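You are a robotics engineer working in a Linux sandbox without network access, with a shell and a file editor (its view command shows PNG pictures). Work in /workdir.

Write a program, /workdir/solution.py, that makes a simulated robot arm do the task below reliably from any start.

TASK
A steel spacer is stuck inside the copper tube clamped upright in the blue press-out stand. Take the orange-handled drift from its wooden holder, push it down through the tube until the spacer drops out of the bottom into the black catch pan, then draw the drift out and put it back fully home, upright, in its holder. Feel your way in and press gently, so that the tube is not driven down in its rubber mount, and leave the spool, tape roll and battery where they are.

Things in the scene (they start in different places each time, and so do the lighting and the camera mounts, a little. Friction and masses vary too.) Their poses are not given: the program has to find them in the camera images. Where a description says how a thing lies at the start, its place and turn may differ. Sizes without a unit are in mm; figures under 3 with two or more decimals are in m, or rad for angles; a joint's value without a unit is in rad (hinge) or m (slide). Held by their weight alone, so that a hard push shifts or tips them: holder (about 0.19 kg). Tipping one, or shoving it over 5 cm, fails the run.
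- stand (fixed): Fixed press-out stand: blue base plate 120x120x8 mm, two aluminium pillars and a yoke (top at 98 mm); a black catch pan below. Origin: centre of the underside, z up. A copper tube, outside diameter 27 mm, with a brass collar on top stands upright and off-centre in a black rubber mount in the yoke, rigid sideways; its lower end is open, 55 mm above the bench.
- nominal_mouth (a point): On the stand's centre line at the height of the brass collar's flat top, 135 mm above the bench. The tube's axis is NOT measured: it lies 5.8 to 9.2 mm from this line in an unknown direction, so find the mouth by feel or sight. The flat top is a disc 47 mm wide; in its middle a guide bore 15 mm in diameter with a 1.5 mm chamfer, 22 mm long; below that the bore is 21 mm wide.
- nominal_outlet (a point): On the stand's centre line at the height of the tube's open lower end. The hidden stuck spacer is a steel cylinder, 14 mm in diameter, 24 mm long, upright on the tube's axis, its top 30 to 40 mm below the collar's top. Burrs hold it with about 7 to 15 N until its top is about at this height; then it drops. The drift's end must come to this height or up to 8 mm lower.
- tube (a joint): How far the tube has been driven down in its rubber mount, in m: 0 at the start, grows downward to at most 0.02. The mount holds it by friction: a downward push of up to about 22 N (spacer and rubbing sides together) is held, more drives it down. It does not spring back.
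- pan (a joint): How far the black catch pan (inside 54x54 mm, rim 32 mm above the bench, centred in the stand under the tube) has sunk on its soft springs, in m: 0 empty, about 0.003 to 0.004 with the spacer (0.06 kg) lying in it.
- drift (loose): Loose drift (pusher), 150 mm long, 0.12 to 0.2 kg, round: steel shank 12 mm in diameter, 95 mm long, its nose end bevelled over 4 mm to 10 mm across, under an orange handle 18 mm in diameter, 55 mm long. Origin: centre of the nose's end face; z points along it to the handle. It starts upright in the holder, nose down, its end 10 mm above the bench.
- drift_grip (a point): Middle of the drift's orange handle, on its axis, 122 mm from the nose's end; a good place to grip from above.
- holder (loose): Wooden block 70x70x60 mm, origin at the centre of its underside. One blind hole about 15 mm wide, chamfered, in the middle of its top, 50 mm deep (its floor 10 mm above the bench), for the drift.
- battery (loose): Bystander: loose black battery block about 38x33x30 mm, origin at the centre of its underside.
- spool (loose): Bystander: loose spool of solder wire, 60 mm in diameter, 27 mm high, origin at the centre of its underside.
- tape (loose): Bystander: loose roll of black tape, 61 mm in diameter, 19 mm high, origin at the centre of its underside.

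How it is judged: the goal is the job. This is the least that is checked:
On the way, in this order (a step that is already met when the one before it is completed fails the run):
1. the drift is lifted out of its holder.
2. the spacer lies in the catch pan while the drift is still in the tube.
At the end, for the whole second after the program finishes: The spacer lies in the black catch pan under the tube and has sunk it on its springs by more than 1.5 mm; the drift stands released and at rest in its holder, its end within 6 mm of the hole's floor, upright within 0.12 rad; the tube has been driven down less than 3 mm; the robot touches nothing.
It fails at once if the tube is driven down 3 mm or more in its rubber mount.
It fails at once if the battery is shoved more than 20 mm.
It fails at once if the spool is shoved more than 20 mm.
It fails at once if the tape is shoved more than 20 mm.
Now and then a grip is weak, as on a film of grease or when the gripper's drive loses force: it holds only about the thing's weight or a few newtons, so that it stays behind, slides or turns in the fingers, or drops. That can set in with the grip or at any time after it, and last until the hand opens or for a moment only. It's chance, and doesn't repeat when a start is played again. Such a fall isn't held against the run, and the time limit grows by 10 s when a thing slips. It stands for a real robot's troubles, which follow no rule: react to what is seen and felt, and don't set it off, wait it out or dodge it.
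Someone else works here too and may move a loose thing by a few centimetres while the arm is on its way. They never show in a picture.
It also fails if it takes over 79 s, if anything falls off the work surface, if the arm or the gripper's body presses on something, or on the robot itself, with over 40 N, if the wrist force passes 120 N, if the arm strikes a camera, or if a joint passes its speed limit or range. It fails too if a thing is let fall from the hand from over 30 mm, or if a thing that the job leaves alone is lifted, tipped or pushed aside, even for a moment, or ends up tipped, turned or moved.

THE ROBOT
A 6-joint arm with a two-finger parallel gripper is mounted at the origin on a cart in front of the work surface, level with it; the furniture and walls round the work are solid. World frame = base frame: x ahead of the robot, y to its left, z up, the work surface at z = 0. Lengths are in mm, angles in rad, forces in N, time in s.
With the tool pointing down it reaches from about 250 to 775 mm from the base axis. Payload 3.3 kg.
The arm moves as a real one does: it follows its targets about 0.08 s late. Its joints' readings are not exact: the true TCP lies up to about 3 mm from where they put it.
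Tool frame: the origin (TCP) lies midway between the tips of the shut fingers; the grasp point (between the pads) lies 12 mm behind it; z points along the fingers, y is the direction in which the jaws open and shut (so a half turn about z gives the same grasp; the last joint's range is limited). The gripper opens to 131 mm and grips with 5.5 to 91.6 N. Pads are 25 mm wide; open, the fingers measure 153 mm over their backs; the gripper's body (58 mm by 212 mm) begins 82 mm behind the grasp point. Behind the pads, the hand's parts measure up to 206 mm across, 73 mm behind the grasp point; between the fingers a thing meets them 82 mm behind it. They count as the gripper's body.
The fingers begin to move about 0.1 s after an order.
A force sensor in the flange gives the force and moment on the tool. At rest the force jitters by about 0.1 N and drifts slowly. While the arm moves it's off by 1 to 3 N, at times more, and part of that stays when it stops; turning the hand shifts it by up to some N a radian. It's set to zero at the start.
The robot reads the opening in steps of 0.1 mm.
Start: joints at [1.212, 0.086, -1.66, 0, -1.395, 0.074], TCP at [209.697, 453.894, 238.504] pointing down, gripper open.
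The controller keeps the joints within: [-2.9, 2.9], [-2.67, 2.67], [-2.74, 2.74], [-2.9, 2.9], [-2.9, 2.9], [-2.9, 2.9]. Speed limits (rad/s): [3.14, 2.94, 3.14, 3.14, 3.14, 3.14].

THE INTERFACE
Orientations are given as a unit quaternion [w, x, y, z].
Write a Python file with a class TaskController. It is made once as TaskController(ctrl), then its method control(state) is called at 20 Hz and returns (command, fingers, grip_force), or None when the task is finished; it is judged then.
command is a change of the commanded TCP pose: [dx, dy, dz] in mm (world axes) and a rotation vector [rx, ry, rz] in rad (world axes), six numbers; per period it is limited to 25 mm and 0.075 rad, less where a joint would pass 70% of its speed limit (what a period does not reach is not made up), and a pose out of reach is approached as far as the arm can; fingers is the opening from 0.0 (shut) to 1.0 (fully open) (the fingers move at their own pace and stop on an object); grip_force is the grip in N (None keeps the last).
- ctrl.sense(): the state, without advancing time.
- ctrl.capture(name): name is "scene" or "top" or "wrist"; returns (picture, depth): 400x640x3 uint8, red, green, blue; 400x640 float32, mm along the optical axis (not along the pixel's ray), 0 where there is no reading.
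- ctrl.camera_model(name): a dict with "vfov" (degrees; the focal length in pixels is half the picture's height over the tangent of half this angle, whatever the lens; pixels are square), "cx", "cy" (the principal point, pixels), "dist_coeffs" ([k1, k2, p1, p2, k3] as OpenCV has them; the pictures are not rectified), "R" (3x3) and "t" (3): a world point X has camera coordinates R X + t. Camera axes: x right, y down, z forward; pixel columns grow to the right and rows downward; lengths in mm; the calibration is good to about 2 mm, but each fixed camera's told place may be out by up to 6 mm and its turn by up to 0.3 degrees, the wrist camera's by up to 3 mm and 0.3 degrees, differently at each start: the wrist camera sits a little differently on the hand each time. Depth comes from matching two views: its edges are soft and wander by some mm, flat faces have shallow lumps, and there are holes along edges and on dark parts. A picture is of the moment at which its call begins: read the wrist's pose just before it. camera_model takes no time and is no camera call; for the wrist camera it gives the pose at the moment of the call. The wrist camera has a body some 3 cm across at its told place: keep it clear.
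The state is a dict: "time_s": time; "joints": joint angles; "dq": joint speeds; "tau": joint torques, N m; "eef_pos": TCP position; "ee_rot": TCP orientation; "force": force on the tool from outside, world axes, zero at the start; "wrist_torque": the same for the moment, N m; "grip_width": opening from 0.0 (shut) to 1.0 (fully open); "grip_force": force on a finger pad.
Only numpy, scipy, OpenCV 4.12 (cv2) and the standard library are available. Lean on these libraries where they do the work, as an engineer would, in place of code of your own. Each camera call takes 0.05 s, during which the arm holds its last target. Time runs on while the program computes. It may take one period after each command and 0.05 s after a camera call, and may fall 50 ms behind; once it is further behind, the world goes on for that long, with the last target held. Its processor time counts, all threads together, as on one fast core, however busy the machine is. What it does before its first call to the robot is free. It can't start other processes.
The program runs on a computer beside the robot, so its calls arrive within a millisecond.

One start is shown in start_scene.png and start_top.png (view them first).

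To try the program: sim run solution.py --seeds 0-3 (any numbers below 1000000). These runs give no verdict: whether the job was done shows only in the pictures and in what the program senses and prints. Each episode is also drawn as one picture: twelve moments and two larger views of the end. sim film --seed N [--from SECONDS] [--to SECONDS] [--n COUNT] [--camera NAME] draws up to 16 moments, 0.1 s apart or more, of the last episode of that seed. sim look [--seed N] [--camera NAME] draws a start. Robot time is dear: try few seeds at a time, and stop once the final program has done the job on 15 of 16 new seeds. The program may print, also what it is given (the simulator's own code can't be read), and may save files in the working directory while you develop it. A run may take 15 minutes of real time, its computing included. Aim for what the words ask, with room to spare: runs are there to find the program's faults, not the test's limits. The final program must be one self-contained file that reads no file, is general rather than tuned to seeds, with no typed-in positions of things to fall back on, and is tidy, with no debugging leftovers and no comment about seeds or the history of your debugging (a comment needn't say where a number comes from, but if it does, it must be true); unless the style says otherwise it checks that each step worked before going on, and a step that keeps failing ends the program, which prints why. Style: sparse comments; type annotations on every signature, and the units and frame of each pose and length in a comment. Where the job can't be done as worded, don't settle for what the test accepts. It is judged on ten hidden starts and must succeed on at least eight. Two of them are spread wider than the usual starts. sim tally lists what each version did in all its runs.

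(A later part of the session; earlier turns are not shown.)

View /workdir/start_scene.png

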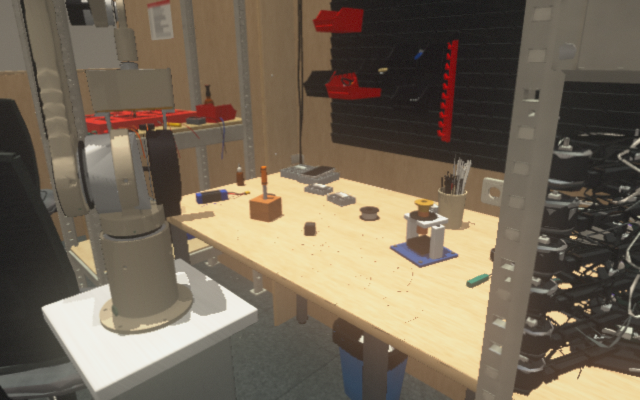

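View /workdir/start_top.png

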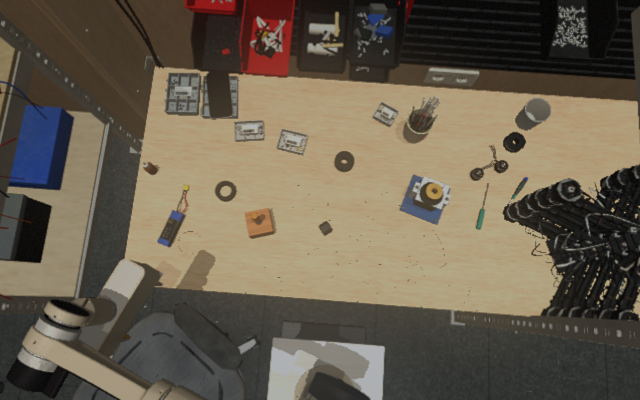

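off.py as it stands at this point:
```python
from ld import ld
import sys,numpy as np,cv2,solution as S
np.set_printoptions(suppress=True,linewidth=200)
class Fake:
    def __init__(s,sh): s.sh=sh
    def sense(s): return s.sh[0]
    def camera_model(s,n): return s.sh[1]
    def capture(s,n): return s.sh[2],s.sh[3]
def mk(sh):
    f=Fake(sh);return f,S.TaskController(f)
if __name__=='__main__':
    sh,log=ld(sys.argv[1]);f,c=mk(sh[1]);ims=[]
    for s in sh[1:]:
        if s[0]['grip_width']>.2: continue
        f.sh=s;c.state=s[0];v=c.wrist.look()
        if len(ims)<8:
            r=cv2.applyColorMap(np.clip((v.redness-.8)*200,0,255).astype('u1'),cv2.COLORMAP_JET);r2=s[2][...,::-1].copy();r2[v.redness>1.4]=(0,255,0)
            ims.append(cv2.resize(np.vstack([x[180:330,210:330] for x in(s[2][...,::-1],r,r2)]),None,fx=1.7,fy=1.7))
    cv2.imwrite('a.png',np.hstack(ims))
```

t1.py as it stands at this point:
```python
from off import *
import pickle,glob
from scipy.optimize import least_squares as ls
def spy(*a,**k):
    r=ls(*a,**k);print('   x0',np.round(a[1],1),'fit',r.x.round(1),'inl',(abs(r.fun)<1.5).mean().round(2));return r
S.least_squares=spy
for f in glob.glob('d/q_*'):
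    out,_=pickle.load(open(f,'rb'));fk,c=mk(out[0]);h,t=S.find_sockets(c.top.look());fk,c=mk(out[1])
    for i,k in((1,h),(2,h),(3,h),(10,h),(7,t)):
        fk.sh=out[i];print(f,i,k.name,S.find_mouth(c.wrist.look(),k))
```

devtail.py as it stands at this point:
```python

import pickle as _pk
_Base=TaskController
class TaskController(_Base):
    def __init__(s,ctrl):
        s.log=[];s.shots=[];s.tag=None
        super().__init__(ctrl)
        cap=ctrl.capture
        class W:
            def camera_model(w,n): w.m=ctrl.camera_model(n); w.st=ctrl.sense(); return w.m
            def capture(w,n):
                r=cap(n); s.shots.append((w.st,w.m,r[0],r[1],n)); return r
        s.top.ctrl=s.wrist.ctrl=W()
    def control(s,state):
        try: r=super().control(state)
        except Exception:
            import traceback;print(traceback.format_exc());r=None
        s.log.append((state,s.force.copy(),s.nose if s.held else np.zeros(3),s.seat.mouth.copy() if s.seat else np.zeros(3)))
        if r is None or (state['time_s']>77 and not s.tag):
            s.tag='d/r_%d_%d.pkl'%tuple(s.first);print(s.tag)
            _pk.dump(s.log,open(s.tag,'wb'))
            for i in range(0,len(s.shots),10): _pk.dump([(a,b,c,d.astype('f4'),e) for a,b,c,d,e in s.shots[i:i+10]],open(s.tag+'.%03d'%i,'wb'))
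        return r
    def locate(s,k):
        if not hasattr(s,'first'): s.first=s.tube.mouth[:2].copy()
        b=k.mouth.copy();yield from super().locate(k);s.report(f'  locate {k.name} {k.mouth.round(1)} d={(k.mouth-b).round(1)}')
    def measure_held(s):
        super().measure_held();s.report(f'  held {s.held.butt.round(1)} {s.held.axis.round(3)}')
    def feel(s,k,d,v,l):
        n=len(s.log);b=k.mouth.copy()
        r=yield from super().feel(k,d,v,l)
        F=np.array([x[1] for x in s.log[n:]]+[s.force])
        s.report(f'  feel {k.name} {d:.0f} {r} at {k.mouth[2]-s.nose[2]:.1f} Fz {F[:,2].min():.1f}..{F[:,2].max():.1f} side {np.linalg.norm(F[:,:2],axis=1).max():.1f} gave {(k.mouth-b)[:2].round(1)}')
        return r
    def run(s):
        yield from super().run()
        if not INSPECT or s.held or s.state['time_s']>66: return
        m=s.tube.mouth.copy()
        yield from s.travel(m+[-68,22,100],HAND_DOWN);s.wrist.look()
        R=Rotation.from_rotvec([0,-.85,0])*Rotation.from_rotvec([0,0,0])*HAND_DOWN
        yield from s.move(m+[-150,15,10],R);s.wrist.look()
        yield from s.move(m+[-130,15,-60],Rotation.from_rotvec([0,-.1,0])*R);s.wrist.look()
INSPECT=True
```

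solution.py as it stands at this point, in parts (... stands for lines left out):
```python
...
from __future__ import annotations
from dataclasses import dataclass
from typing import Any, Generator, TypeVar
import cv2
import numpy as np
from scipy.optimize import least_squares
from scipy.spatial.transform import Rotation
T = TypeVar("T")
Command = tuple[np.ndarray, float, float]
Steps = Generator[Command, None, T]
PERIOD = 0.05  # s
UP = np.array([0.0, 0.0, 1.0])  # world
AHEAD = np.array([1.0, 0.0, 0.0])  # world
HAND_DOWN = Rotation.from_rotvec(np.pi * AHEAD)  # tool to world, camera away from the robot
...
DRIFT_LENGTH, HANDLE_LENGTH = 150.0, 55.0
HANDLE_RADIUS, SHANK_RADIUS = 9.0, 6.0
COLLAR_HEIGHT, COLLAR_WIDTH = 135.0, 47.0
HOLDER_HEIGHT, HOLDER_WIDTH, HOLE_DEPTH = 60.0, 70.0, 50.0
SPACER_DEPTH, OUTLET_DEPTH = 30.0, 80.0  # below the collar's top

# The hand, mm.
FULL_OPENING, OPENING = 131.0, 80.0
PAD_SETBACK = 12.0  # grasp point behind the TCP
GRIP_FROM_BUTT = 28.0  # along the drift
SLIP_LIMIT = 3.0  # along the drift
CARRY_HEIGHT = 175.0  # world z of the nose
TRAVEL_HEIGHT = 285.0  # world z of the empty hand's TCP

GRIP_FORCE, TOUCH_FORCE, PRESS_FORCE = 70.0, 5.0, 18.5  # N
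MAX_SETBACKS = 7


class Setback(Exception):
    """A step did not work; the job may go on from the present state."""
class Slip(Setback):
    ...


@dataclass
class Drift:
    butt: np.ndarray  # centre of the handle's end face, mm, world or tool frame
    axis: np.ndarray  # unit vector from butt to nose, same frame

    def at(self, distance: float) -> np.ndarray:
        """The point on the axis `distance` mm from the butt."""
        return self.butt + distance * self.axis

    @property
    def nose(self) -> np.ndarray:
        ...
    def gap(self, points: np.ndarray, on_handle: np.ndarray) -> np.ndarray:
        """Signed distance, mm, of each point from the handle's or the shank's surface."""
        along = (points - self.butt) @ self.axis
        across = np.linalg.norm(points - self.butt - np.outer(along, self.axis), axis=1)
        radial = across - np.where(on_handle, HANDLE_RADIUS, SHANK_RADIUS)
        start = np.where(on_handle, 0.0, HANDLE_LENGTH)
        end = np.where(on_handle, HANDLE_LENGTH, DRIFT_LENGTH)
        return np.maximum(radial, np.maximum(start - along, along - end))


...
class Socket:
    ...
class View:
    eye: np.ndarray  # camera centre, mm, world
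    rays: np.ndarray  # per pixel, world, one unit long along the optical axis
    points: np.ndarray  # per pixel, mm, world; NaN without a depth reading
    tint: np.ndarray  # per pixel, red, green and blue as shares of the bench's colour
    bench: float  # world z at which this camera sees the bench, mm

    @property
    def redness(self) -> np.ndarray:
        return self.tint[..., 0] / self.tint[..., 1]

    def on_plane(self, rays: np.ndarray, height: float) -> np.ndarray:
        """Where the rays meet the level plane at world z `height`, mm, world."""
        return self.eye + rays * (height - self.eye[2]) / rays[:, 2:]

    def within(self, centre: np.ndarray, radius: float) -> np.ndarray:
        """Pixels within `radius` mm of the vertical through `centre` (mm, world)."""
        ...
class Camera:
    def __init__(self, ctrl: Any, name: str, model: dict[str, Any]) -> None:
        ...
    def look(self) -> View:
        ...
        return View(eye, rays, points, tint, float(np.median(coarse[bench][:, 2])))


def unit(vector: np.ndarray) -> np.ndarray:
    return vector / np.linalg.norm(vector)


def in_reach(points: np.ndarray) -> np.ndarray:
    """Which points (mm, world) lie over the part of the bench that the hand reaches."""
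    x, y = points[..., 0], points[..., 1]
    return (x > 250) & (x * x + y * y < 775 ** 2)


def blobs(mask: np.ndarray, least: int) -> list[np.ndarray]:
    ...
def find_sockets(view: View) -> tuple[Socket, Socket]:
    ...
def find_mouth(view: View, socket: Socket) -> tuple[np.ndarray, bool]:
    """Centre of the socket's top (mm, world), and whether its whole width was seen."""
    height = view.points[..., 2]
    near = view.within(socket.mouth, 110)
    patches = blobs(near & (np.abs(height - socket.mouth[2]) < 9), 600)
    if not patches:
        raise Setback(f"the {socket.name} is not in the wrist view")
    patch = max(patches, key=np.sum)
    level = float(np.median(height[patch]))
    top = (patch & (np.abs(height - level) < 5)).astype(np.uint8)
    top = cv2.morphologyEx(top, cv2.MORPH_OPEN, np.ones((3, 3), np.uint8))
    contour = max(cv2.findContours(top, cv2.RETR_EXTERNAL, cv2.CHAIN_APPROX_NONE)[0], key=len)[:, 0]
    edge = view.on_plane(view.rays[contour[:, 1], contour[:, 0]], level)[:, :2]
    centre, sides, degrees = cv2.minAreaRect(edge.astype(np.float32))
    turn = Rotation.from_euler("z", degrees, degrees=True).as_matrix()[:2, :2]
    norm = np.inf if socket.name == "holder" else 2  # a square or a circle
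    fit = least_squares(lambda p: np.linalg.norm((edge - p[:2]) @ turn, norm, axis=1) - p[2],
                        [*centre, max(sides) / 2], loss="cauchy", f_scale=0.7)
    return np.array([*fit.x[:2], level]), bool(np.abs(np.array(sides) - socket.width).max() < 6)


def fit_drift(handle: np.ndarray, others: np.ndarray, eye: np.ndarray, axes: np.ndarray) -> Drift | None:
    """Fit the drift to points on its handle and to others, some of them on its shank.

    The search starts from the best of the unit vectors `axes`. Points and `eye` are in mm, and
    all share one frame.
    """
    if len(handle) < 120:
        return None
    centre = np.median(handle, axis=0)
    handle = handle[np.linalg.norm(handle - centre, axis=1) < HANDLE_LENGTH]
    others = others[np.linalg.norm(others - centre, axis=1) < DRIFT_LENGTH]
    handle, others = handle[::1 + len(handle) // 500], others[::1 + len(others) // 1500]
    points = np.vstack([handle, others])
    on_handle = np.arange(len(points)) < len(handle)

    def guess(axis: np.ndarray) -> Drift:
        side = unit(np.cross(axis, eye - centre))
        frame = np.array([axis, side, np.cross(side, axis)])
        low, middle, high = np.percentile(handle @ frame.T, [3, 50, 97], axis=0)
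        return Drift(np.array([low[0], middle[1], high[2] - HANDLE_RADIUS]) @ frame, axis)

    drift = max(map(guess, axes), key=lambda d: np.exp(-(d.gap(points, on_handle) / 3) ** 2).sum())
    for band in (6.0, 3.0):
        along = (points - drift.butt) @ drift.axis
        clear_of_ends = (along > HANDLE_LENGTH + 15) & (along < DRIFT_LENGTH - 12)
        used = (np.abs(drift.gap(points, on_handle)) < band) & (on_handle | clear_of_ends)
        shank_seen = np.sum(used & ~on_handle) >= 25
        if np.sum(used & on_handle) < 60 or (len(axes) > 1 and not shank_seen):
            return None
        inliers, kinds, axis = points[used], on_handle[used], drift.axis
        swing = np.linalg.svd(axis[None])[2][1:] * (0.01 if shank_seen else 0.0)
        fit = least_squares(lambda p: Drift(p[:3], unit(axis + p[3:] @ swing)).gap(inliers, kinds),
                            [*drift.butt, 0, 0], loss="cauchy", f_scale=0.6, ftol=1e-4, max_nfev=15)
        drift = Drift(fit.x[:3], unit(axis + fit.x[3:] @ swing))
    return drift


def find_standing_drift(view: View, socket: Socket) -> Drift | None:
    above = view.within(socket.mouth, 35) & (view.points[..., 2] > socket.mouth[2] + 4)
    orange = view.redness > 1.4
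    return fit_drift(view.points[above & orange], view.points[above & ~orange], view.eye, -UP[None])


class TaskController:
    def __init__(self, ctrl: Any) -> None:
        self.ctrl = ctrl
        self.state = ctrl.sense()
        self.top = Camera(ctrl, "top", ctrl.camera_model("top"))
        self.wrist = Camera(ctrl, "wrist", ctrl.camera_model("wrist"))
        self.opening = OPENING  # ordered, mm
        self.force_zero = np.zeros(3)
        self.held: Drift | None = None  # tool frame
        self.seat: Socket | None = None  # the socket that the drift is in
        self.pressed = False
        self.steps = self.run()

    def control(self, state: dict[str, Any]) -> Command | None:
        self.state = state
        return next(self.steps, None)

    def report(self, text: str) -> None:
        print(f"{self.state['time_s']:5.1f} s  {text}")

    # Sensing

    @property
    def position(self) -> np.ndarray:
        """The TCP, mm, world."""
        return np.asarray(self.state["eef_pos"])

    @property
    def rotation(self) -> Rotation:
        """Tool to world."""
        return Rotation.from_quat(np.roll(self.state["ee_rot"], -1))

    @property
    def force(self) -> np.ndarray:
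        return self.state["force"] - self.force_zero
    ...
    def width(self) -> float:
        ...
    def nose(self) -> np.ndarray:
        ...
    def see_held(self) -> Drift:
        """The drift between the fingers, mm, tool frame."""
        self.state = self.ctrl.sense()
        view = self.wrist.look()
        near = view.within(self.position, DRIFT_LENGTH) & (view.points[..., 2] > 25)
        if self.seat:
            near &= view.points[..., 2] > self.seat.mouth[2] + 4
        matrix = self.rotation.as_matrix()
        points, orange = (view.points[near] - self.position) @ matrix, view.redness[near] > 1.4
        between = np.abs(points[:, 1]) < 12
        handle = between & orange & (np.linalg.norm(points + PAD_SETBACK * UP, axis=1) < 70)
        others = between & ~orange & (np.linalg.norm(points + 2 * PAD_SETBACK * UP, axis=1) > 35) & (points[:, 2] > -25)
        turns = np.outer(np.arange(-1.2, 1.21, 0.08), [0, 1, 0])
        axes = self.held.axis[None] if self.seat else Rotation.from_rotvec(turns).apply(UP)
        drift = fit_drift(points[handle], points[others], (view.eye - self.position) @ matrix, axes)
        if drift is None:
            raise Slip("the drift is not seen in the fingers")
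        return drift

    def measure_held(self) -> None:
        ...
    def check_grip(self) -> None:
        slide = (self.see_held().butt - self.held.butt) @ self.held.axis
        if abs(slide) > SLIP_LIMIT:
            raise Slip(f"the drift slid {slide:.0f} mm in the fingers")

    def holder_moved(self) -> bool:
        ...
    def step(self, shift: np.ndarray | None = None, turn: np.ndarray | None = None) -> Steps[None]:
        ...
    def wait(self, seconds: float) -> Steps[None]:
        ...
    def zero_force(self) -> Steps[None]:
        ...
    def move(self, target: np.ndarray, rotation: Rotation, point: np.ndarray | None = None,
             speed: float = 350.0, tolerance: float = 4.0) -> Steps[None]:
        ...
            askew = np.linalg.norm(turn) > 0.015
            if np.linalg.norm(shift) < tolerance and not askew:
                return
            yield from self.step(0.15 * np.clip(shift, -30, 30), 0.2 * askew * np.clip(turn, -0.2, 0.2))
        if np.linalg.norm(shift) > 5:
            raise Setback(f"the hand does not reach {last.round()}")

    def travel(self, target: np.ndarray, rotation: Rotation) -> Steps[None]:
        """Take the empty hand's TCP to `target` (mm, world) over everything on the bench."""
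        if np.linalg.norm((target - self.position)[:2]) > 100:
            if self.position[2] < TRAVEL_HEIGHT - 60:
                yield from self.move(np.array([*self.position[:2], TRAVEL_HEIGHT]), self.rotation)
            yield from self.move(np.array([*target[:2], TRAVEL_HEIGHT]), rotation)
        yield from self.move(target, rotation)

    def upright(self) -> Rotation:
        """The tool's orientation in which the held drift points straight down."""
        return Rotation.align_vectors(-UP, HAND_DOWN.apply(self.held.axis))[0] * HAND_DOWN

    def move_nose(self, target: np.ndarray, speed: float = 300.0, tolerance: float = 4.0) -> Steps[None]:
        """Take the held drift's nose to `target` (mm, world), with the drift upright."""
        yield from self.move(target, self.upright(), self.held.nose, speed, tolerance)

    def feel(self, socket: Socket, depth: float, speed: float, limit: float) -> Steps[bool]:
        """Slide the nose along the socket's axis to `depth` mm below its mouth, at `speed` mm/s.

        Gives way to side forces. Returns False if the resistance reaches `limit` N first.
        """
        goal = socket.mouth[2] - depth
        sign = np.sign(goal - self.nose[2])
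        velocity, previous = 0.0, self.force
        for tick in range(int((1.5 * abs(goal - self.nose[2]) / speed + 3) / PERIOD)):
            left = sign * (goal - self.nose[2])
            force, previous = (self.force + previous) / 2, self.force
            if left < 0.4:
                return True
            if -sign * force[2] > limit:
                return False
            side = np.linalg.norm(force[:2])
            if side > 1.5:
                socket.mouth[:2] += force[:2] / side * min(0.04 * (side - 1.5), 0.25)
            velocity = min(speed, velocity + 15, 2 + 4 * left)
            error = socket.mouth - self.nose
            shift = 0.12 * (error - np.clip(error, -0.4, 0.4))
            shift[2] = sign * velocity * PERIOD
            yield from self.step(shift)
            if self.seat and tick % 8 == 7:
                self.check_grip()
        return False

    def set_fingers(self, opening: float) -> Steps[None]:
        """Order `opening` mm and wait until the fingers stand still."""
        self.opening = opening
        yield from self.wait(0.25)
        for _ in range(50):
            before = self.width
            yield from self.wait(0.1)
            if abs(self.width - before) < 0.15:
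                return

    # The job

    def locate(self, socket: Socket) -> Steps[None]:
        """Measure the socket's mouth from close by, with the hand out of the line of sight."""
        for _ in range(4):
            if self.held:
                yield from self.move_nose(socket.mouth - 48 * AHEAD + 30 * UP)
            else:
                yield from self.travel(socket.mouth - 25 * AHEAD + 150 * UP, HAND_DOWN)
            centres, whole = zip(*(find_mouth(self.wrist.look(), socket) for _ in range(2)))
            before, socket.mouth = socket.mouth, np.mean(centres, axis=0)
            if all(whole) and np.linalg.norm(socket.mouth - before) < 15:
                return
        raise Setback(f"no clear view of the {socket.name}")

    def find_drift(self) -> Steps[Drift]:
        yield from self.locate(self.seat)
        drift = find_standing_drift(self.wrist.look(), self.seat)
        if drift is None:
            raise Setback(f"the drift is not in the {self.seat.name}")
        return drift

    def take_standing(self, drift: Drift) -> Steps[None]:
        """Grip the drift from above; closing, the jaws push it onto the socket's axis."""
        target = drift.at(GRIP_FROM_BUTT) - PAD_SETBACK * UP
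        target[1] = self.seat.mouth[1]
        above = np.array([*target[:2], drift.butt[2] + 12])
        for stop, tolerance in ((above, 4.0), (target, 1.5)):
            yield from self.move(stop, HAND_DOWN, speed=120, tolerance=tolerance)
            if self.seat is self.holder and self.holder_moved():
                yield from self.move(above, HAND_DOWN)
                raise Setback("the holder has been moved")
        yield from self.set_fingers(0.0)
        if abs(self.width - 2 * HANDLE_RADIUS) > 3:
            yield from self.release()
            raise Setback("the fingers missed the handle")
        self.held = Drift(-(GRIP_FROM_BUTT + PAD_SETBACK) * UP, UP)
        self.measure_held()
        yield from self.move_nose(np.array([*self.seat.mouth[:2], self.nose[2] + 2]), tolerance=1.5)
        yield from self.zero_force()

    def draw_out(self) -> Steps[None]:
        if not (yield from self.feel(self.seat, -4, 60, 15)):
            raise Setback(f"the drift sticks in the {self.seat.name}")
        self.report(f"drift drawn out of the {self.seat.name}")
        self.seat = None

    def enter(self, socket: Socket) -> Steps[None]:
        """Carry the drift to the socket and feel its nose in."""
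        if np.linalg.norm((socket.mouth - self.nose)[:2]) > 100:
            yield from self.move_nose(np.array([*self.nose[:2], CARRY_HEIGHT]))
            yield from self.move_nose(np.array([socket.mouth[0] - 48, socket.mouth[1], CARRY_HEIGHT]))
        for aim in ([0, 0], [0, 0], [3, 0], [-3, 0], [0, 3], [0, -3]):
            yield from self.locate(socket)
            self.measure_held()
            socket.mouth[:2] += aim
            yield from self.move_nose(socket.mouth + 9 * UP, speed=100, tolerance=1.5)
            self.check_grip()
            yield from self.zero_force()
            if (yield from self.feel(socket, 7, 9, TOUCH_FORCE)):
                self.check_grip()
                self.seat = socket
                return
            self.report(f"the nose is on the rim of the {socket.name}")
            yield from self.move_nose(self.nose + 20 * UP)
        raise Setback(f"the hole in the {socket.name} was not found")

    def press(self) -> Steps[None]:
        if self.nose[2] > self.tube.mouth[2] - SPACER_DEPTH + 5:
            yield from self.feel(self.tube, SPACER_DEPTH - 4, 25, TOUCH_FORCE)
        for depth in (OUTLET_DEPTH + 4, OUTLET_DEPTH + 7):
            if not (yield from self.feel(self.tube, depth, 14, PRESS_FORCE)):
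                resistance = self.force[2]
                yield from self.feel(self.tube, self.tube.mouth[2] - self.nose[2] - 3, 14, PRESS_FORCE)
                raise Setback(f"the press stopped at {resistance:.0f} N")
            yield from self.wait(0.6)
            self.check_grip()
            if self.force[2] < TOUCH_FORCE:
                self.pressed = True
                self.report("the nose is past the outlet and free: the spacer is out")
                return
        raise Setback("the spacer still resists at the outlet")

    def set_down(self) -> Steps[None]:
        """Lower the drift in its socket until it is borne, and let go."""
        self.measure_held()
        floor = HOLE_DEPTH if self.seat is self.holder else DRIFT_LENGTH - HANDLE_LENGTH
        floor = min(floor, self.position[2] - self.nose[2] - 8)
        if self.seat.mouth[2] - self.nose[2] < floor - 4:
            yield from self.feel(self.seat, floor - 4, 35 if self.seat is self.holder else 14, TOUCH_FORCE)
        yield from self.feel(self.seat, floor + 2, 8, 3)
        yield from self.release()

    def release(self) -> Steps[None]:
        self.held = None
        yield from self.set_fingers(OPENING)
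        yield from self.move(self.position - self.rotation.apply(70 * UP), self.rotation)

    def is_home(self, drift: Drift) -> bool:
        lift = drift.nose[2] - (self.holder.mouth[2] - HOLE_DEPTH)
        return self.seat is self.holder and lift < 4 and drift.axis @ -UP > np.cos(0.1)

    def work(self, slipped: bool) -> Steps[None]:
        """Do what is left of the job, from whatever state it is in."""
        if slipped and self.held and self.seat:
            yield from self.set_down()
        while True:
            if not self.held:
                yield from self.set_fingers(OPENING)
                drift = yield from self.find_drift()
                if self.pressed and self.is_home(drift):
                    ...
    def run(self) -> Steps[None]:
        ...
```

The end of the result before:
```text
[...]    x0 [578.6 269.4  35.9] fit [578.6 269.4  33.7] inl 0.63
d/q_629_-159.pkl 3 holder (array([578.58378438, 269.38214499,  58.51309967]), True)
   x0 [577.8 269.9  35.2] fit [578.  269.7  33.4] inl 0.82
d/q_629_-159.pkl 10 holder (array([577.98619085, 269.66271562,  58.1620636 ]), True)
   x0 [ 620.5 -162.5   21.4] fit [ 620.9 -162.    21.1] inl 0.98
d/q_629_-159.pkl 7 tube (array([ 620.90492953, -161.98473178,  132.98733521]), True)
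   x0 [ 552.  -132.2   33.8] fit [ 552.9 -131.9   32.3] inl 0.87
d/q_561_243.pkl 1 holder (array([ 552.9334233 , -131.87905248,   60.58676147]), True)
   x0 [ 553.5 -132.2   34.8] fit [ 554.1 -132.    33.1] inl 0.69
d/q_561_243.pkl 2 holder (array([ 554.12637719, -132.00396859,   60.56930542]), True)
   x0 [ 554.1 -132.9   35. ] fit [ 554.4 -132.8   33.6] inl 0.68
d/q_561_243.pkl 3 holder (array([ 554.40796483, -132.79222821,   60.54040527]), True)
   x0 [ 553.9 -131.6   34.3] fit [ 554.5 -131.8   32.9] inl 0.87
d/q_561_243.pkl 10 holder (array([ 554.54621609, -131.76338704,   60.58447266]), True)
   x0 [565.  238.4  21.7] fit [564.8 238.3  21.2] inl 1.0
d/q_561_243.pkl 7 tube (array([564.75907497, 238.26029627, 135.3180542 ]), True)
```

```bash
cd /workdir; python3 - <<'E'
s=open('solution.py').read()
def rep(a,b):
    global s
    assert s.count(a)==1,a
    s=s.replace(a,b)
def cut(a,b,new):
    global s
    i=s.index(a);j=s.index(b,i) if b else len(s)
    s=s[:i]+new+s[j:]
rep('''FULL_OPENING, OPENING = 131.0, 80.0
PAD_SETBACK = 12.0  # grasp point behind the TCP
''','''FULL_OPENING, OPENING, NARROW_OPENING = 131.0, 80.0, 34.0
PAD_WIDTH = 25.0
PAD_SETBACK = 12.0  # grasp point behind the TCP
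''')
rep('''TRAVEL_HEIGHT = 285.0  # world z of the empty hand's TCP
''','''LEAN = np.pi / 4  # of the hand from the vertical, to stand a fallen drift up
# TCP positions, world, from which the wrist camera covers the bench between them.
VANTAGES = np.array([[480.0, 0.0, 340.0], [600.0, 170.0, 300.0], [600.0, -170.0, 300.0]])
''')
rep('''    @property
    def redness(self) -> np.ndarray:
        return self.tint[..., 0] / self.tint[..., 1]
''','''    @property
    def orange(self) -> np.ndarray:
        """Pixels of the handle's colour, which is redder than the holder's or the pads'."""
        smooth = cv2.blur(self.tint, (3, 3))
        return smooth[..., 0] > 1.65 * smooth[..., 1]
''')
rep('''def in_reach(''','''def facing(direction: np.ndarray) -> Rotation:
    """Tool to world: pointing down, the tool's x (the camera's side) along the world `direction`."""
    return Rotation.from_rotvec(np.arctan2(direction[1], direction[0]) * UP) * HAND_DOWN


def in_reach(''')
cut('    contour = max(cv2.findContours','def fit_drift','''    edge = view.on_plane(view.rays[max(blobs(top > 0, 1), key=np.sum)], level)
    centre, sides, _ = cv2.minAreaRect(edge[:, :2].astype(np.float32))
    return np.array([*centre, level]), socket.width - 8 < min(sides) and max(sides) < socket.width + 6


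''')
rep("    edge = view.on_plane(view.rays[max(blobs(top > 0, 1), key=np.sum)], level)\n    centre, sides, _ = cv2.minAreaRect(edge[","    face = view.on_plane(view.rays[top > 0], level)\n    centre, sides, _ = cv2.minAreaRect(face[")
cut('    def guess(axis','    for band in','''    guesses = []
    for axis in axes:
        side = unit(np.cross(axis, eye - centre))
        frame = np.array([axis, side, np.cross(side, axis)])
        along, across, towards_eye = frame @ handle.T
        ends = np.percentile(along, [2, 15, 98]) - [0, 0, HANDLE_LENGTH]
        offset = np.median(across), np.percentile(towards_eye, 95) - HANDLE_RADIUS
        guesses += [Drift(np.array([end, *offset]) @ frame, axis) for end in ends]
    drift = max(guesses, key=lambda guess: np.exp(-(guess.gap(points, on_handle) / 2.5) ** 2).sum())
''')
rep("clear_of_ends = (along > HANDLE_LENGTH + 15)","clear_of_ends = (along > HANDLE_LENGTH + 10)")
cut('def find_standing_drift','class TaskController','''def find_standing_drift(view: View, socket: Socket) -> Drift | None:
    above = view.within(socket.mouth, 35) & (view.points[..., 2] > socket.mouth[2] + 4)
    orange = view.orange
    return fit_drift(view.points[above & orange], view.points[above & ~orange], view.eye, -UP[None])


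def find_lying_drift(view: View) -> Drift | None:
    height, orange = view.points[..., 2] - view.bench, view.orange
    low = (height > 4) & (height < 50)
    axes = Rotation.from_rotvec(np.outer(np.arange(0, 2 * np.pi, 0.1), UP)).apply(AHEAD)
    for blob in sorted(blobs(low & orange & in_reach(view.points), 200), key=np.sum, reverse=True):
        handle = low & orange & view.within(np.median(view.points[blob], axis=0), 40)
        drift = fit_drift(view.points[handle], view.points[low & ~orange], view.eye, axes)
        if drift:
            return drift
    return None


def find_room(view: View, drift: Drift, heading: np.ndarray) -> np.ndarray:
    """A place (mm, world) for the handle of the drift, laid along `heading`, and a leaning hand."""
    points = view.points[::3, ::3].reshape(-1, 3)
    points = points[points[:, 2] > view.bench + 7]
    points = points[drift.gap(points, np.zeros(len(points), bool)) > 10]
    points = points[np.linalg.norm(points - drift.at(HANDLE_LENGTH / 2), axis=1) > 40]
    tall = points[:, 2] > view.bench + 40
    places = np.mgrid[390:581:15, -150:151:15, 0:1].reshape(3, -1).T + view.bench * UP
    for place in sorted(places, key=lambda p: np.linalg.norm(p - drift.butt)):
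        along, aside = (points - place) @ heading, np.abs((points - place) @ np.cross(UP, heading))
        by_drift = (along > -70) & (along < 140) & (aside < 45)
        by_hand = tall & (along > -190) & (along < 70) & (aside < 125)
        if np.sum(by_drift | by_hand) < 3:
            return place
    raise Setback("there is no room on the bench to change the grip")


''')
rep('''        self.pressed = False
''','''        self.heading = AHEAD  # world, where the camera's side of the hand faces while carrying
        self.pressed = False
''')
rep("view.redness[near] > 1.4","view.orange[near]")
rep('''        others = between & ~orange & (np.linalg.norm(points + 2 * PAD_SETBACK * UP, axis=1) > 35) & (points[:, 2] > -25)
''','''        others = between & ~orange & (points[:, 2] > 4)
''')
rep('''        slide = (self''','''        if self.state["grip_force"] < GRIP_FORCE / 2:
            raise Slip("the grip has gone weak")
        slide = (self''')
cut('    def travel(','    def move_nose','''    def upright(self) -> Rotation:
        """Tool to world, with the held drift pointing straight down."""
        level = facing(self.heading)
        return Rotation.align_vectors(-UP, level.apply(self.held.axis))[0] * level

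''')
rep("speed: float, limit: float) -> Steps[bool]:","speed: float, limit: float,\n             watch: bool = True) -> Steps[bool]:")
rep("Gives way to side forces. Returns False if the resistance reaches `limit` N first.","Gives way to side forces and, with `watch`, looks out for slips. Returns False if the\n        resistance reaches `limit` N first.")
rep("if self.seat and tick % 8 == 7:","if watch and tick % 8 == 7:")
rep('''    def set_fingers(''','''    def touch_down(self, lowest: float) -> Steps[None]:
        """Lower the hand until it touches or the TCP is at world z `lowest` mm, then ease off."""
        yield from self.zero_force()
        for _ in range(60):
            if self.force[2] > 4 or self.position[2] < lowest:
                break
            yield from self.step(-0.7 * UP)
        yield from self.step(2.5 * UP)

    def set_fingers(''')
cut('    def locate(','    def take_standing','''    def locate(self, socket: Socket) -> Steps[None]:
        """Measure the socket's mouth from close by, with the hand out of the line of sight."""
        for _ in range(3):
            if self.held:
                back = 60 * self.held.axis[0] * self.heading
                yield from self.move_nose(socket.mouth + back - 50 * AHEAD + 35 * UP)
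            else:
                yield from self.look_down_at(socket)
            centres, whole = zip(*(find_mouth(self.wrist.look(), socket) for _ in range(3)))
            before, socket.mouth = socket.mouth, np.median(centres, axis=0)
            if any(whole) and np.linalg.norm(socket.mouth - before) < 15:
                return
        raise Setback(f"no clear view of the {socket.name}")

    def look_down_at(self, socket: Socket) -> Steps[None]:
        yield from self.move(socket.mouth - 25 * AHEAD + 150 * UP, HAND_DOWN)

    def find_seated(self) -> Steps[Drift]:
        yield from self.locate(self.holder) if self.seat is self.holder else self.look_down_at(self.tube)
        drift = find_standing_drift(self.wrist.look(), self.seat)
        if drift is None:
            self.seat, name = None, self.seat.name
            raise Setback(f"the drift is not in the {name}")
        return drift

    def find_fallen(self) -> Steps[None]:
        """Look for a lost drift: note the socket that it fell into, or take it from the bench."""
        if self.position[2] < 240:
            yield from self.move(np.array([*self.position[:2], 260.0]), self.rotation)
        views = []
        for vantage in VANTAGES:
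            yield from self.move(vantage, HAND_DOWN)
            views.append(self.wrist.look())
            for socket in (self.holder, self.tube):
                if find_standing_drift(views[-1], socket):
                    self.seat = socket
                    return
            drift = find_lying_drift(views[-1])
            if drift:
                yield from self.take_lying(drift, views[0])
                return
        raise Setback("the drift is nowhere to be seen")

    def close_on_handle(self, held: Drift) -> Steps[None]:
        """Grip; `held` is where the drift should then be, mm, tool frame."""
        yield from self.set_fingers(0.0)
        if abs(self.width - 2 * HANDLE_RADIUS) > 3:
            yield from self.release(NARROW_OPENING)
            raise Setback("the fingers missed the handle")
        self.held = held

    def take_lying(self, drift: Drift, bench: View) -> Steps[None]:
        """Lay the drift across the bench and grip it with a leaning hand, which can stand it up."""
        self.heading = np.array([0.0, -np.sign(self.holder.mouth[1]), 0.0])
        room = find_room(bench, drift, self.heading)
        radial = unit(drift.butt * [1, 1, 0])
        sense = 1.0 if drift.axis @ unit(radial + self.heading) > -0.3 else -1.0
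        self.opening = NARROW_OPENING
        yield from self.move(drift.at(60) * [1, 1, 0] - 45 * sense * drift.axis + 180 * UP,
                             facing(sense * drift.axis))
        drift = find_lying_drift(self.wrist.look())
        if drift is None:
            raise Setback("the drift is no longer where it fell")
        grip, hand = drift.at(GRIP_FROM_BUTT), facing(sense * drift.axis)
        yield from self.move(grip + 60 * UP, hand)
        yield from self.move(grip + 3 * UP, hand, speed=90, tolerance=1.5)
        yield from self.touch_down(grip[2] - HANDLE_RADIUS - 4)
        yield from self.close_on_handle(Drift(-sense * GRIP_FROM_BUTT * AHEAD, sense * AHEAD))

        hand = facing(sense * self.heading)
        yield from self.move(np.array([*self.position[:2], 165.0]), self.rotation)
        yield from self.move(room + 165 * UP, hand)
        yield from self.move(room + 14 * UP, hand)
        yield from self.touch_down(room[2] - 4)
        self.held = None
        yield from self.set_fingers(NARROW_OPENING)

        foot = self.position
        if sense < 0:
            yield from self.move(foot + 40 * UP, hand)
            yield from self.move(foot + 40 * UP, facing(self.heading))
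        hand = facing(self.heading) * Rotation.from_rotvec([0, LEAN, 0])
        corner = -PAD_WIDTH / 2 * AHEAD  # the fingers' lowest when leaning, tool frame
        yield from self.move(foot + 6 * UP, hand, corner, tolerance=2.0)
        yield from self.touch_down(self.position[2] - 12)
        axis = hand.inv().apply(self.heading)
        yield from self.close_on_handle(Drift(corner + hand.inv().apply(8 * UP) - GRIP_FROM_BUTT * axis, axis))
        yield from self.move(self.position + 160 * UP, hand)
        self.report("drift taken from the bench")

''')
cut('        yield from self.set_fingers(0.0)\n        if abs(self.width - 2 * HANDLE_RADIUS) > 3:\n            yield from self.release()','    def press(','''        yield from self.close_on_handle(Drift(-(GRIP_FROM_BUTT + PAD_SETBACK) * UP, UP))
        self.heading = AHEAD
        self.measure_held()
        yield from self.move_nose(np.array([*self.seat.mouth[:2], self.nose[2] + 2]), tolerance=1.5)
        yield from self.zero_force()

    def draw_out(self) -> Steps[None]:
        for depth in (12, -4):
            self.check_grip()
            if not (yield from self.feel(self.seat, depth, 60, 15)):
                raise Slip(f"the drift sticks in the {self.seat.name}")
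        self.report(f"drift drawn out of the {self.seat.name}")
        self.seat = None

    def enter(self, socket: Socket) -> Steps[None]:
        """Carry the drift to the socket and feel its nose in."""
        if np.linalg.norm((socket.mouth - self.nose)[:2]) > 100 or self.held.axis[2] < 0.9:
            yield from self.move_nose(np.array([*self.nose[:2], CARRY_HEIGHT]))
            self.measure_held()
            yield from self.move_nose(np.array([socket.mouth[0] - 50, socket.mouth[1], CARRY_HEIGHT]))
        for aim in ([0, 0], [0, 0], [3, 0], [-3, 0], [0, 3], [0, -3]):
            self.measure_held()
            yield from self.locate(socket)
            self.measure_held()
            socket.mouth[:2] += aim
            yield from self.move_nose(socket.mouth + 8 * UP, speed=120, tolerance=1.5)
            yield from self.zero_force()
            if (yield from self.feel(socket, 8, 12, TOUCH_FORCE, watch=False)):
                self.measure_held()
                if socket.mouth[2] - self.nose[2] > 4:
                    self.seat = socket
                    return
            self.report(f"the nose is on the rim of the {socket.name}")
            yield from self.move_nose(self.nose + 25 * UP)
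        raise Setback(f"the hole in the {socket.name} was not found")

''')
cut('    def set_down','    def is_home','''    def set_down(self) -> Steps[None]:
        """Lower the drift in its socket until it is borne, and let go."""
        self.measure_held()
        depth = self.seat.mouth[2] - self.nose[2]
        if self.seat is self.holder:
            floor = HOLE_DEPTH + 3
        elif self.pressed or depth > OUTLET_DEPTH - 6:
            floor = DRIFT_LENGTH - HANDLE_LENGTH - 2
        else:
            floor = SPACER_DEPTH + 10
        floor = min(floor, self.position[2] - self.nose[2] - 8)
        for stop, speed in ((floor - 12, 35), (floor, 10)):
            if stop > depth and not (yield from self.feel(self.seat, stop, speed, 4, watch=False)):
                break
        yield from self.release(OPENING)

    def release(self, opening: float) -> Steps[None]:
        """Open to `opening` mm and back away along the fingers."""
        self.held = None
        yield from self.set_fingers(opening)
        yield from self.move(self.position - self.rotation.apply(70 * UP), self.rotation)

''')
cut('    def work(','    def run(','''    def work(self, regrip: bool) -> Steps[None]:
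        """Do what is left of the job, from whatever state it is in."""
        if regrip and self.held and self.seat:
            yield from self.set_down()
        while True:
            if not self.held and not self.seat:
                yield from self.find_fallen()
            if not self.held:
                self.opening = OPENING
                drift = yield from self.find_seated()
                if self.pressed and self.is_home(drift):
                    return
                yield from self.take_standing(drift)
            leaning = self.held.axis[2] < 0.9
            goal = self.holder if self.pressed or leaning else self.tube
            if self.seat and self.seat is not goal:
                yield from self.draw_out()
            if not self.seat:
                yield from self.enter(goal)
            yield from self.press() if goal is self.tube else self.set_down()

''')
s=s.replace("slipped","regrip")
open('solution.py','w').write(s)
t=open('devtail.py').read()
t=t.replace("def feel(s,k,d,v,l):","def feel(s,k,d,v,l,watch=True):").replace("feel(k,d,v,l)","feel(k,d,v,l,watch)").replace("s.travel(","s.move(")
open('devtail.py','w').write(t)
E
cat > t2.py <<'E'
from off import *
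import time
sh,log=ld(sys.argv[1]);f,c=mk(sh[1]);c.seat=S.Socket('holder',np.array([535,-222,58.6]),70);c.held=S.Drift(-40*S.UP,S.UP)
for s in sh[1:]:
    if s[0]['grip_width']>.2: continue
    f.sh=s;t=time.process_time();d=c.see_held();print('%.2f'%s[0]['time_s'],d.butt.round(1),d.axis.round(3),int(1e3*(time.process_time()-t)),end=' | ')
    z=c.seat;c.seat=None
    try:d=c.see_held();print(d.butt.round(1),d.axis.round(3))
    except Exception as e:print(e)
    c.seat=z
E
OMP_NUM_THREADS=1 python3 t2.py d/r_499_221.pkl; sed -i '/S.least_sq/d' t1.py; python3 t1.py
```

```text
7.31 [  0.7   0.6 -39.7] [-0.008  0.01   1.   ] 54 | [  0.6   0.8 -39.7] [-0.001  0.002  1.   ]
7.36 [  0.6   1.2 -39.7] [-0.004 -0.002  1.   ] 45 | [  0.5   1.2 -39.7] [ 0.003 -0.006  1.   ]
7.41 [  0.4   0.9 -39.5] [-0.    -0.001  1.   ] 48 | [  0.4   0.9 -39.5] [ 0.002 -0.001  1.   ]
8.56 [  1.    1.1 -23.6] [-0.008 -0.004  1.   ] 43 | [  0.9   1.2 -23.6] [-0.007 -0.01   1.   ]
8.61 [  1.1   1.5 -20. ] [-0.013 -0.014  1.   ] 42 | [  1.1   1.6 -20. ] [-0.01  -0.021  1.   ]
8.66 [  1.4   1.7 -17.6] [-0.028 -0.019  0.999] 41 | [  1.3   1.7 -17.6] [-0.026 -0.022  0.999]
8.71 [  1.    1.7 -17.3] [-0.028 -0.018  0.999] 40 | [  0.9   1.8 -17.3] [-0.024 -0.022  0.999]
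9.16 [  1.4   1.6 -20.9] [-0.037 -0.019  0.999] 39 | [  0.1   1.3 -20.8] [ 0.101 -0.015  0.995]
9.21 [  1.    1.  -22.5] [-0.024  0.005  1.   ] 42 | [  0.9   1.1 -22.5] [-0.021  0.001  1.   ]
9.26 [  1.4   1.  -23.5] [-0.028 -0.002  1.   ] 42 | [  1.3   1.1 -23.5] [-0.024 -0.007  1.   ]
9.31 [  1.2   1.5 -24.2] [-0.022 -0.007  1.   ] 44 | [  1.2   1.6 -24.2] [-0.019 -0.015  1.   ]
9.91 [  1.    1.2 -28.3] [-0.025 -0.008  1.   ] 44 | [  0.9   1.2 -28.3] [-0.019 -0.012  1.   ]
9.96 [  0.8   1.3 -28.7] [-0.019 -0.001  1.   ] 44 | [  0.7   1.4 -28.7] [-0.014 -0.008  1.   ]
10.01 [  0.9   1.2 -28.9] [-0.028 -0.009  1.   ] 43 | [  0.8   1.3 -28.9] [-0.025 -0.01   1.   ]
10.06 [  0.8   1.5 -29.1] [-0.019 -0.016  1.   ] 41 | [  0.7   1.5 -29.1] [-0.015 -0.019  1.   ]
10.86 [  0.1   1.3 -37.4] [-0.013 -0.012  1.   ] 42 | [  0.1   1.3 -37.4] [-0.011 -0.013  1.   ]
11.31 [ -0.4   1.4 -40.6] [-0.008 -0.011  1.   ] 40 | [ -0.5   1.4 -40.6] [-0.004 -0.013  1.   ]
16.61 [  0.4   1.  -39.8] [-0.013 -0.008  1.   ] 40 | [  0.3   1.  -39.8] [-0.005 -0.01   1.   ]
16.66 [  0.4   0.7 -39.8] [-0.01   0.003  1.   ] 41 | [  0.2   0.9 -39.8] [-0.001 -0.002  1.   ]
16.71 [  0.3   1.2 -39.9] [-0.004 -0.006  1.   ] 42 | [  0.2   1.3 -39.9] [-0.001 -0.009  1.   ]
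17.71 [  0.5   1.4 -39.9] [-0.005 -0.01   1.   ] 43 | [  0.3   1.5 -39.9] [ 0.002 -0.015  1.   ]
17.76 [  0.4   1.  -39.9] [-0.006 -0.007  1.   ] 42 | [  0.3   1.  -39.8] [-0.003 -0.009  1.   ]
17.81 [  0.9   1.5 -39.7] [-0.013 -0.01   1.   ] 43 | [ -0.9   0.4 -39.3] [ 0.102 -0.009  0.995]
17.86 [  0.8   1.3 -39.8] [-0.009 -0.009  1.   ] 47 | [  0.7   1.2 -39.8] [-0.005 -0.011  1.   ]
18.31 [  0.4   0.8 -39.7] [-0.009 -0.     1.   ] 47 | [  0.3   1.  -39.7] [-0.003 -0.009  1.   ]
18.36 [  0.4   1.  -39.8] [-0.008 -0.009  1.   ] 45 | [  0.3   0.9 -39.8] [-0.005 -0.009  1.   ]
18.41 [  0.7   1.2 -39.8] [-0.011 -0.007  1.   ] 42 | [  0.6   1.3 -39.8] [-0.007 -0.011  1.   ]
18.46 [  0.4   0.8 -39.8] [-0.006  0.001  1.   ] 45 | [  0.3   1.  -39.8] [-0.002 -0.006  1.   ]
19.26 [  0.6   1.5 -39.9] [-0.014 -0.008  1.   ] 45 | [ -1.    1.4 -39.4] [ 0.098 -0.038  0.994]
24.91 [  0.2   0.8 -40.3] [ 0.004 -0.002  1.   ] 44 | [  0.2   0.9 -40.3] [ 0.009 -0.006  1.   ]
24.96 [  0.6   1.  -40.3] [-0.009 -0.005  1.   ] 42 | [  0.5   1.1 -40.3] [-0.005 -0.007  1.   ]
25.01 [  0.4   1.1 -40.4] [-0.007 -0.012  1.   ] 45 | [  0.4   1.  -40.4] [-0.004 -0.009  1.   ]
26.41 [  0.3   1.1 -40.3] [-0.006 -0.011  1.   ] 45 | [  0.3   1.1 -40.3] [-0.004 -0.012  1.   ]
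26.86 [  0.7   2.  -40.4] [-0.01  -0.018  1.   ] 43 | [  0.8   2.  -40.4] [-0.009 -0.019  1.   ]
26.91 [  0.9   2.4 -40.4] [-0.013 -0.021  1.   ] 46 | [  0.7   2.  -40.4] [-0.011 -0.017  1.   ]
26.96 [  0.8   1.5 -40.3] [-0.013 -0.015  1.   ] 44 | [  0.8   1.4 -40.2] [-0.012 -0.015  1.   ]
27.01 [  0.8   1.4 -40.2] [-0.013 -0.015  1.   ] 46 | [  0.7   1.3 -40.2] [-0.011 -0.014  1.   ]
27.46 [  0.7   2.  -40.3] [-0.008 -0.018  1.   ] 43 | [  0.6   1.6 -40.3] [-0.006 -0.014  1.   ]
27.91 [  0.    0.9 -40.2] [ 0.002 -0.005  1.   ] 41 | [  0.1   1.  -40.2] [ 0.003 -0.006  1.   ]
28.36 [  0.3   0.6 -40.3] [-0.003  0.002  1.   ] 41 | [  0.3   0.7 -40.3] [-0.001  0.001  1.   ]
29.11 [  0.6   1.2 -40.4] [-0.014 -0.009  1.   ] 43 | [  0.4   1.2 -40.4] [-0.005 -0.014  1.   ]
d/q_525_-203.pkl 1 holder (array([593.63739014, 159.04934692,  60.51522827]), True)
d/q_525_-203.pkl 2 holder (array([594.0758667 , 158.53189087,  60.71226501]), True)
d/q_525_-203.pkl 3 holder (array([594.77838135, 157.25772095,  60.6350708 ]), True)
d/q_525_-203.pkl 10 holder (array([593.5078125 , 157.2800293 ,  60.45672607]), True)
d/q_525_-203.pkl 7 tube (array([ 518.25213623, -204.83609009,  135.16236877]), True)
d/q_629_-159.pkl 1 holder (array([578.21612549, 270.21774292,  57.98654175]), True)
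d/q_629_-159.pkl 2 holder (array([578.0413208 , 269.09039307,  58.30252075]), True)
d/q_629_-159.pkl 3 holder (array([578.61279297, 269.4390564 ,  58.51309967]), True)
d/q_629_-159.pkl 10 holder (array([577.81195068, 269.9201355 ,  58.1620636 ]), True)
d/q_629_-159.pkl 7 tube (array([ 620.54699707, -162.48608398,  132.98733521]), True)
d/q_561_243.pkl 1 holder (array([ 552.03662109, -132.15167236,   60.58676147]), True)
d/q_561_243.pkl 2 holder (array([ 553.51776123, -132.18887329,   60.56930542]), True)
d/q_561_243.pkl 3 holder (array([ 554.13067627, -132.91249084,   60.54040527]), True)
d/q_561_243.pkl 10 holder (array([ 553.91357422, -131.62736511,   60.58447266]), True)
d/q_561_243.pkl 7 tube (array([565.02935791, 238.35691833, 135.3180542 ]), True)
```

```bash
cd /workdir; python3 - <<'E'
s=open('solution.py').read()
def rep(a,b,n=1):
    global s
    assert s.count(a)==n,a
    s=s.replace(a,b)
i=s.index('    def gap(');j=s.index('        start = np.where')
s=s[:i]+'''    def frame(self, eye: np.ndarray) -> np.ndarray:
        """Unit rows: along the axis, across the line of sight from `eye` (mm), and towards it."""
        across = unit(np.cross(self.axis, eye - self.butt))
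        return np.array([self.axis, across, np.cross(across, self.axis)])

    def gap(self, points: np.ndarray, on_handle: np.ndarray, eye: np.ndarray) -> np.ndarray:
        """Signed distance, mm, of each point from the handle's or shank's side that faces `eye`."""
        along, across, towards = self.frame(eye) @ (points - self.butt).T
        radial = np.hypot(across, np.maximum(towards, 0)) + np.minimum(towards, 0)
        radial -= np.where(on_handle, HANDLE_RADIUS, SHANK_RADIUS)
'''+s[j:]
rep('''        side = unit(np.cross(axis, eye - centre))
        frame = np.array([axis, side, np.cross(side, axis)])
''','''        frame = Drift(centre, axis).frame(eye)
''')
rep("gap(points, on_handle)","gap(points, on_handle, eye)",2)
rep("gap(inliers, kinds)","gap(inliers, kinds, eye)")
rep('''    points = points[drift.gap(points, np.zeros(len(points), bool)) > 10]
    points = points[np.linalg.norm(points - drift.at(HANDLE_LENGTH / 2), axis=1) > 40]
''','''    nearest = np.clip((points - drift.butt) @ drift.axis, 0, DRIFT_LENGTH)
    points = points[np.linalg.norm(points - drift.at(nearest[:, None]), axis=1) > 18]
''')
rep("def at(self, distance: float)","def at(self, distance: float | np.ndarray)")
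rep('''        level = facing(self.heading)
        return Rotation.align_vectors(-UP, level.apply(self.held.axis))[0] * level
''','''        pitch = np.arctan2(self.held.axis[0], self.held.axis[2])
        return facing(self.heading) * Rotation.from_rotvec([0, -pitch, 0])
''')
rep("hand = facing(self.heading) * Rotation.from_rotvec([0, LEAN, 0])","hand = facing(self.heading) * Rotation.from_rotvec([0, LEAN, 0])")
open('solution.py','w').write(s)
E
OMP_NUM_THREADS=1 python3 t2.py d/r_499_221.pkl | sed -n '1,3p;8p;23p;29p';  rm d/r_*;cat solution.py devtail.py > dev.py; sim run dev.py --seeds 4-6
```

```text
7.31 [  0.7   0.8 -39.7] [-0.009  0.008  1.   ] 54 | [  0.6   0.8 -39.7] [-0.003  0.007  1.   ]
7.36 [  0.7   1.2 -39.7] [-0.005 -0.002  1.   ] 47 | [  0.5   1.2 -39.7] [ 0.001 -0.003  1.   ]
7.41 [  0.5   1.  -39.5] [-0.001 -0.001  1.   ] 43 | [  0.4   0.8 -39.5] [0.001 0.003 1.   ]
9.16 [  1.4   1.5 -20.9] [-0.037 -0.017  0.999] 40 | [  1.2   1.6 -20.9] [-0.031 -0.02   0.999]
17.81 [  0.9   1.5 -39.7] [-0.014 -0.011  1.   ] 42 | [  0.8   1.3 -39.7] [-0.01  -0.011  1.   ]
19.26 [  0.7   1.5 -39.9] [-0.015 -0.006  1.   ] 42 | [  0.5   1.6 -39.9] [-0.007 -0.011  1.   ]
seed 4: ran (29.63 s, 0.13 s of it while the program computed)
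  peaks (forces smoothed over 0.04 s; joint_speed as a share of its limit): {'wrist_N': 1.88, 'joint_speed': 0.7}
  printed:
      2.3 s    locate holder [599.8 146.5  57.3] d=[ 8.1 -0.3 -2.7]
      2.3 s  the drift is not in the holder
      5.6 s    locate holder [600.2 146.9  57.3] d=[0.4 0.4 0. ]
      5.6 s  the drift is not in the holder
      9.2 s    locate holder [600.  147.   57.4] d=[-0.1  0.1  0. ]
      9.2 s  the drift is not in the holder
     12.8 s    locate holder [600.5 147.1  57.4] d=[ 0.5  0.1 -0. ]
     12.8 s  the drift is not in the holder
     16.4 s    locate holder [600.1 146.5  57.4] d=[-0.4 -0.6  0. ]
     16.4 s  the drift is not in the holder
     20.0 s    locate holder [599.9 147.1  57.4] d=[-0.2  0.6 -0. ]
     20.0 s  the drift is not in the holder
     23.6 s    locate holder [600.  146.9  57.4] d=[ 0.1 -0.2 -0. ]
     23.6 s  the drift is not in the holder
     23.6 s  giving up: the steps above keep failing
    d/r_633_-101.pkl
seed 5: ran (41.28 s, 0.17 s of it while the program computed)
  peaks (forces smoothed over 0.04 s; joint_speed as a share of its limit): {'wrist_N': 7.6, 'joint_speed': 0.7}
  printed:
      3.4 s    locate holder [ 535.5 -222.2   58.6] d=[11.3 -3.5 -1.4]
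      6.0 s    held [  0.6   1.2 -40. ] [-0.004 -0.003  1.   ]
      7.6 s    feel holder 12 True at 12.1 Fz -1.6..0.6 side 1.0 gave [0. 0.]
      8.1 s    feel holder -4 True at -3.9 Fz -1.4..0.2 side 0.9 gave [0. 0.]
      8.1 s  drift drawn out of the holder
      9.2 s    held [  0.8   1.6 -39.9] [-0.008 -0.02   1.   ]
     11.7 s    held [  0.8   1.9 -39.9] [-0.009 -0.021  1.   ]
     12.1 s    locate tube [498.8 220.4 133.1] d=[-0.6 -0.6 -1.9]
     12.3 s    held [  0.8   1.5 -39.9] [-0.007 -0.016  1.   ]
     14.9 s    feel tube 8 True at 7.8 Fz -0.4..1.2 side 0.7 gave [0. 0.]
     15.0 s    held [  0.9   1.5 -39.9] [-0.009 -0.013  1.   ]
     15.9 s    feel tube 26 True at 25.8 Fz -0.6..0.9 side 0.8 gave [0. 0.]
     20.7 s    feel tube 84 True at 83.7 Fz -0.2..4.4 side 1.6 gave [0. 0.]
     21.3 s  the nose is past the outlet and free: the spacer is out
     23.1 s    feel tube 12 True at 12.3 Fz -1.5..0.8 side 5.1 gave [0.3 0.5]
     23.7 s    feel tube -4 True at -3.7 Fz -0.9..0.2 side 1.1 gave [0. 0.]
     23.7 s  drift drawn out of the tube
     24.4 s    held [  0.8   1.4 -39.9] [-0.006 -0.016  1.   ]
     26.9 s    held [  0.8   1.3 -39.9] [-0.008 -0.015  1.   ]
     27.8 s    locate holder [ 535.4 -222.4   58.5] d=[-0.  -0.2 -0.1]
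     28.0 s    held [  0.6   1.2 -39.9] [-0.003 -0.011  1.   ]
     30.6 s    feel holder 8 True at 7.8 Fz -0.3..0.7 side 1.1 gave [0. 0.]
     30.7 s    held [  0.7   1.2 -40. ] [-0.003 -0.009  1.   ]
     30.9 s    held [  0.8   1.6 -40. ] [-0.008 -0.013  1.   ]
     32.1 s    feel holder 41 True at 40.8 Fz -0.4..1.1 side 1.1 gave [0. 0.]
     33.1 s    feel holder 53 False at 50.0 Fz -0.2..9.2 side 1.0 gave [0. 0.]
     35.2 s    locate holder [ 535.6 -221.9   58.6] d=[0.1 0.5 0.1]
     35.2 s  done: the drift is home
    d/r_499_221.pkl
seed 6: stopped at 36.39 s: the arm or the gripper's body pressed on something with over 40 N (36.39 s, 0.05 s of it while the program computed)
  peaks (forces smoothed over 0.04 s; joint_speed as a share of its limit): {'wrist_N': 68.98, 'joint_speed': 0.7}
  printed:
      1.9 s    locate holder [532.1 240.8  61.1] d=[1.2 7.  1.1]
      4.5 s    held [  1.6   1.5 -50.1] [-0.011 -0.011  1.   ]
      6.0 s    feel holder 12 True at 12.4 Fz -1.0..1.4 side 1.1 gave [0. 0.]
      6.6 s    feel holder -4 True at -4.0 Fz -0.8..0.3 side 0.7 gave [0. 0.]
      6.6 s  drift drawn out of the holder
      7.6 s    held [  1.3   1.7 -50.1] [-0.005 -0.012  1.   ]
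      9.9 s    held [  1.4   1.5 -50.1] [-0.008 -0.014  1.   ]
     10.3 s    locate tube [ 422.  -133.3  135.6] d=[-5.9  2.3  0.6]
     10.6 s    held [  1.3   1.5 -50.2] [-0.005 -0.014  1.   ]
     13.1 s    feel tube 8 True at 7.8 Fz -0.5..0.7 side 0.8 gave [0. 0.]
     13.2 s    held [  1.4   1.4 -50.1] [-0.004 -0.011  1.   ]
     14.2 s    feel tube 26 True at 26.0 Fz -0.7..0.8 side 0.8 gave [0. 0.]
     18.9 s    feel tube 84 True at 83.7 Fz -0.1..4.4 side 1.2 gave [0. 0.]
     19.5 s  the nose is past the outlet and free: the spacer is out
     21.3 s    feel tube 12 True at 12.3 Fz -2.5..1.3 side 4.3 gave [0.1 0. ]
     22.1 s    feel tube -4 True at -3.6 Fz -0.8..1.2 side 1.0 gave [0. 0.]
     22.1 s  drift drawn out of the tube
     22.8 s    held [  1.5   1.6 -50.1] [-0.005 -0.011  1.   ]
     25.0 s    held [  1.2   1.2 -50.2] [-0.002 -0.012  1.   ]
     25.9 s    locate holder [531.4 240.7  61. ] d=[-0.7 -0.1 -0.2]
     26.1 s    held [  1.3   1.4 -50.1] [-0.005 -0.011  1.   ]
     28.7 s    feel holder 8 True at 7.8 Fz -0.7..0.5 side 1.0 gave [0. 0.]
     28.8 s    held [  1.4   1.4 -50.1] [-0.004 -0.012  1.   ]
     28.9 s    held [  1.4   1.6 -50.2] [-0.006 -0.014  1.   ]
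     30.1 s    feel holder 41 True at 40.8 Fz -0.8..0.7 side 1.2 gave [0. 0.]
     31.1 s    feel holder 53 False at 49.4 Fz -0.3..9.8 side 0.9 gave [0. 0.]
     33.2 s    locate holder [532.1 240.5  61.1] d=[ 0.6 -0.2  0.2]
     33.2 s  done: the drift is home
seed 4 drawn, picture: /workdir/pics/film_19_4.png
seed 5 drawn, picture: /workdir/pics/film_19_5.png
seed 6 drawn, picture: /workdir/pics/film_19_6.png
3 run
```

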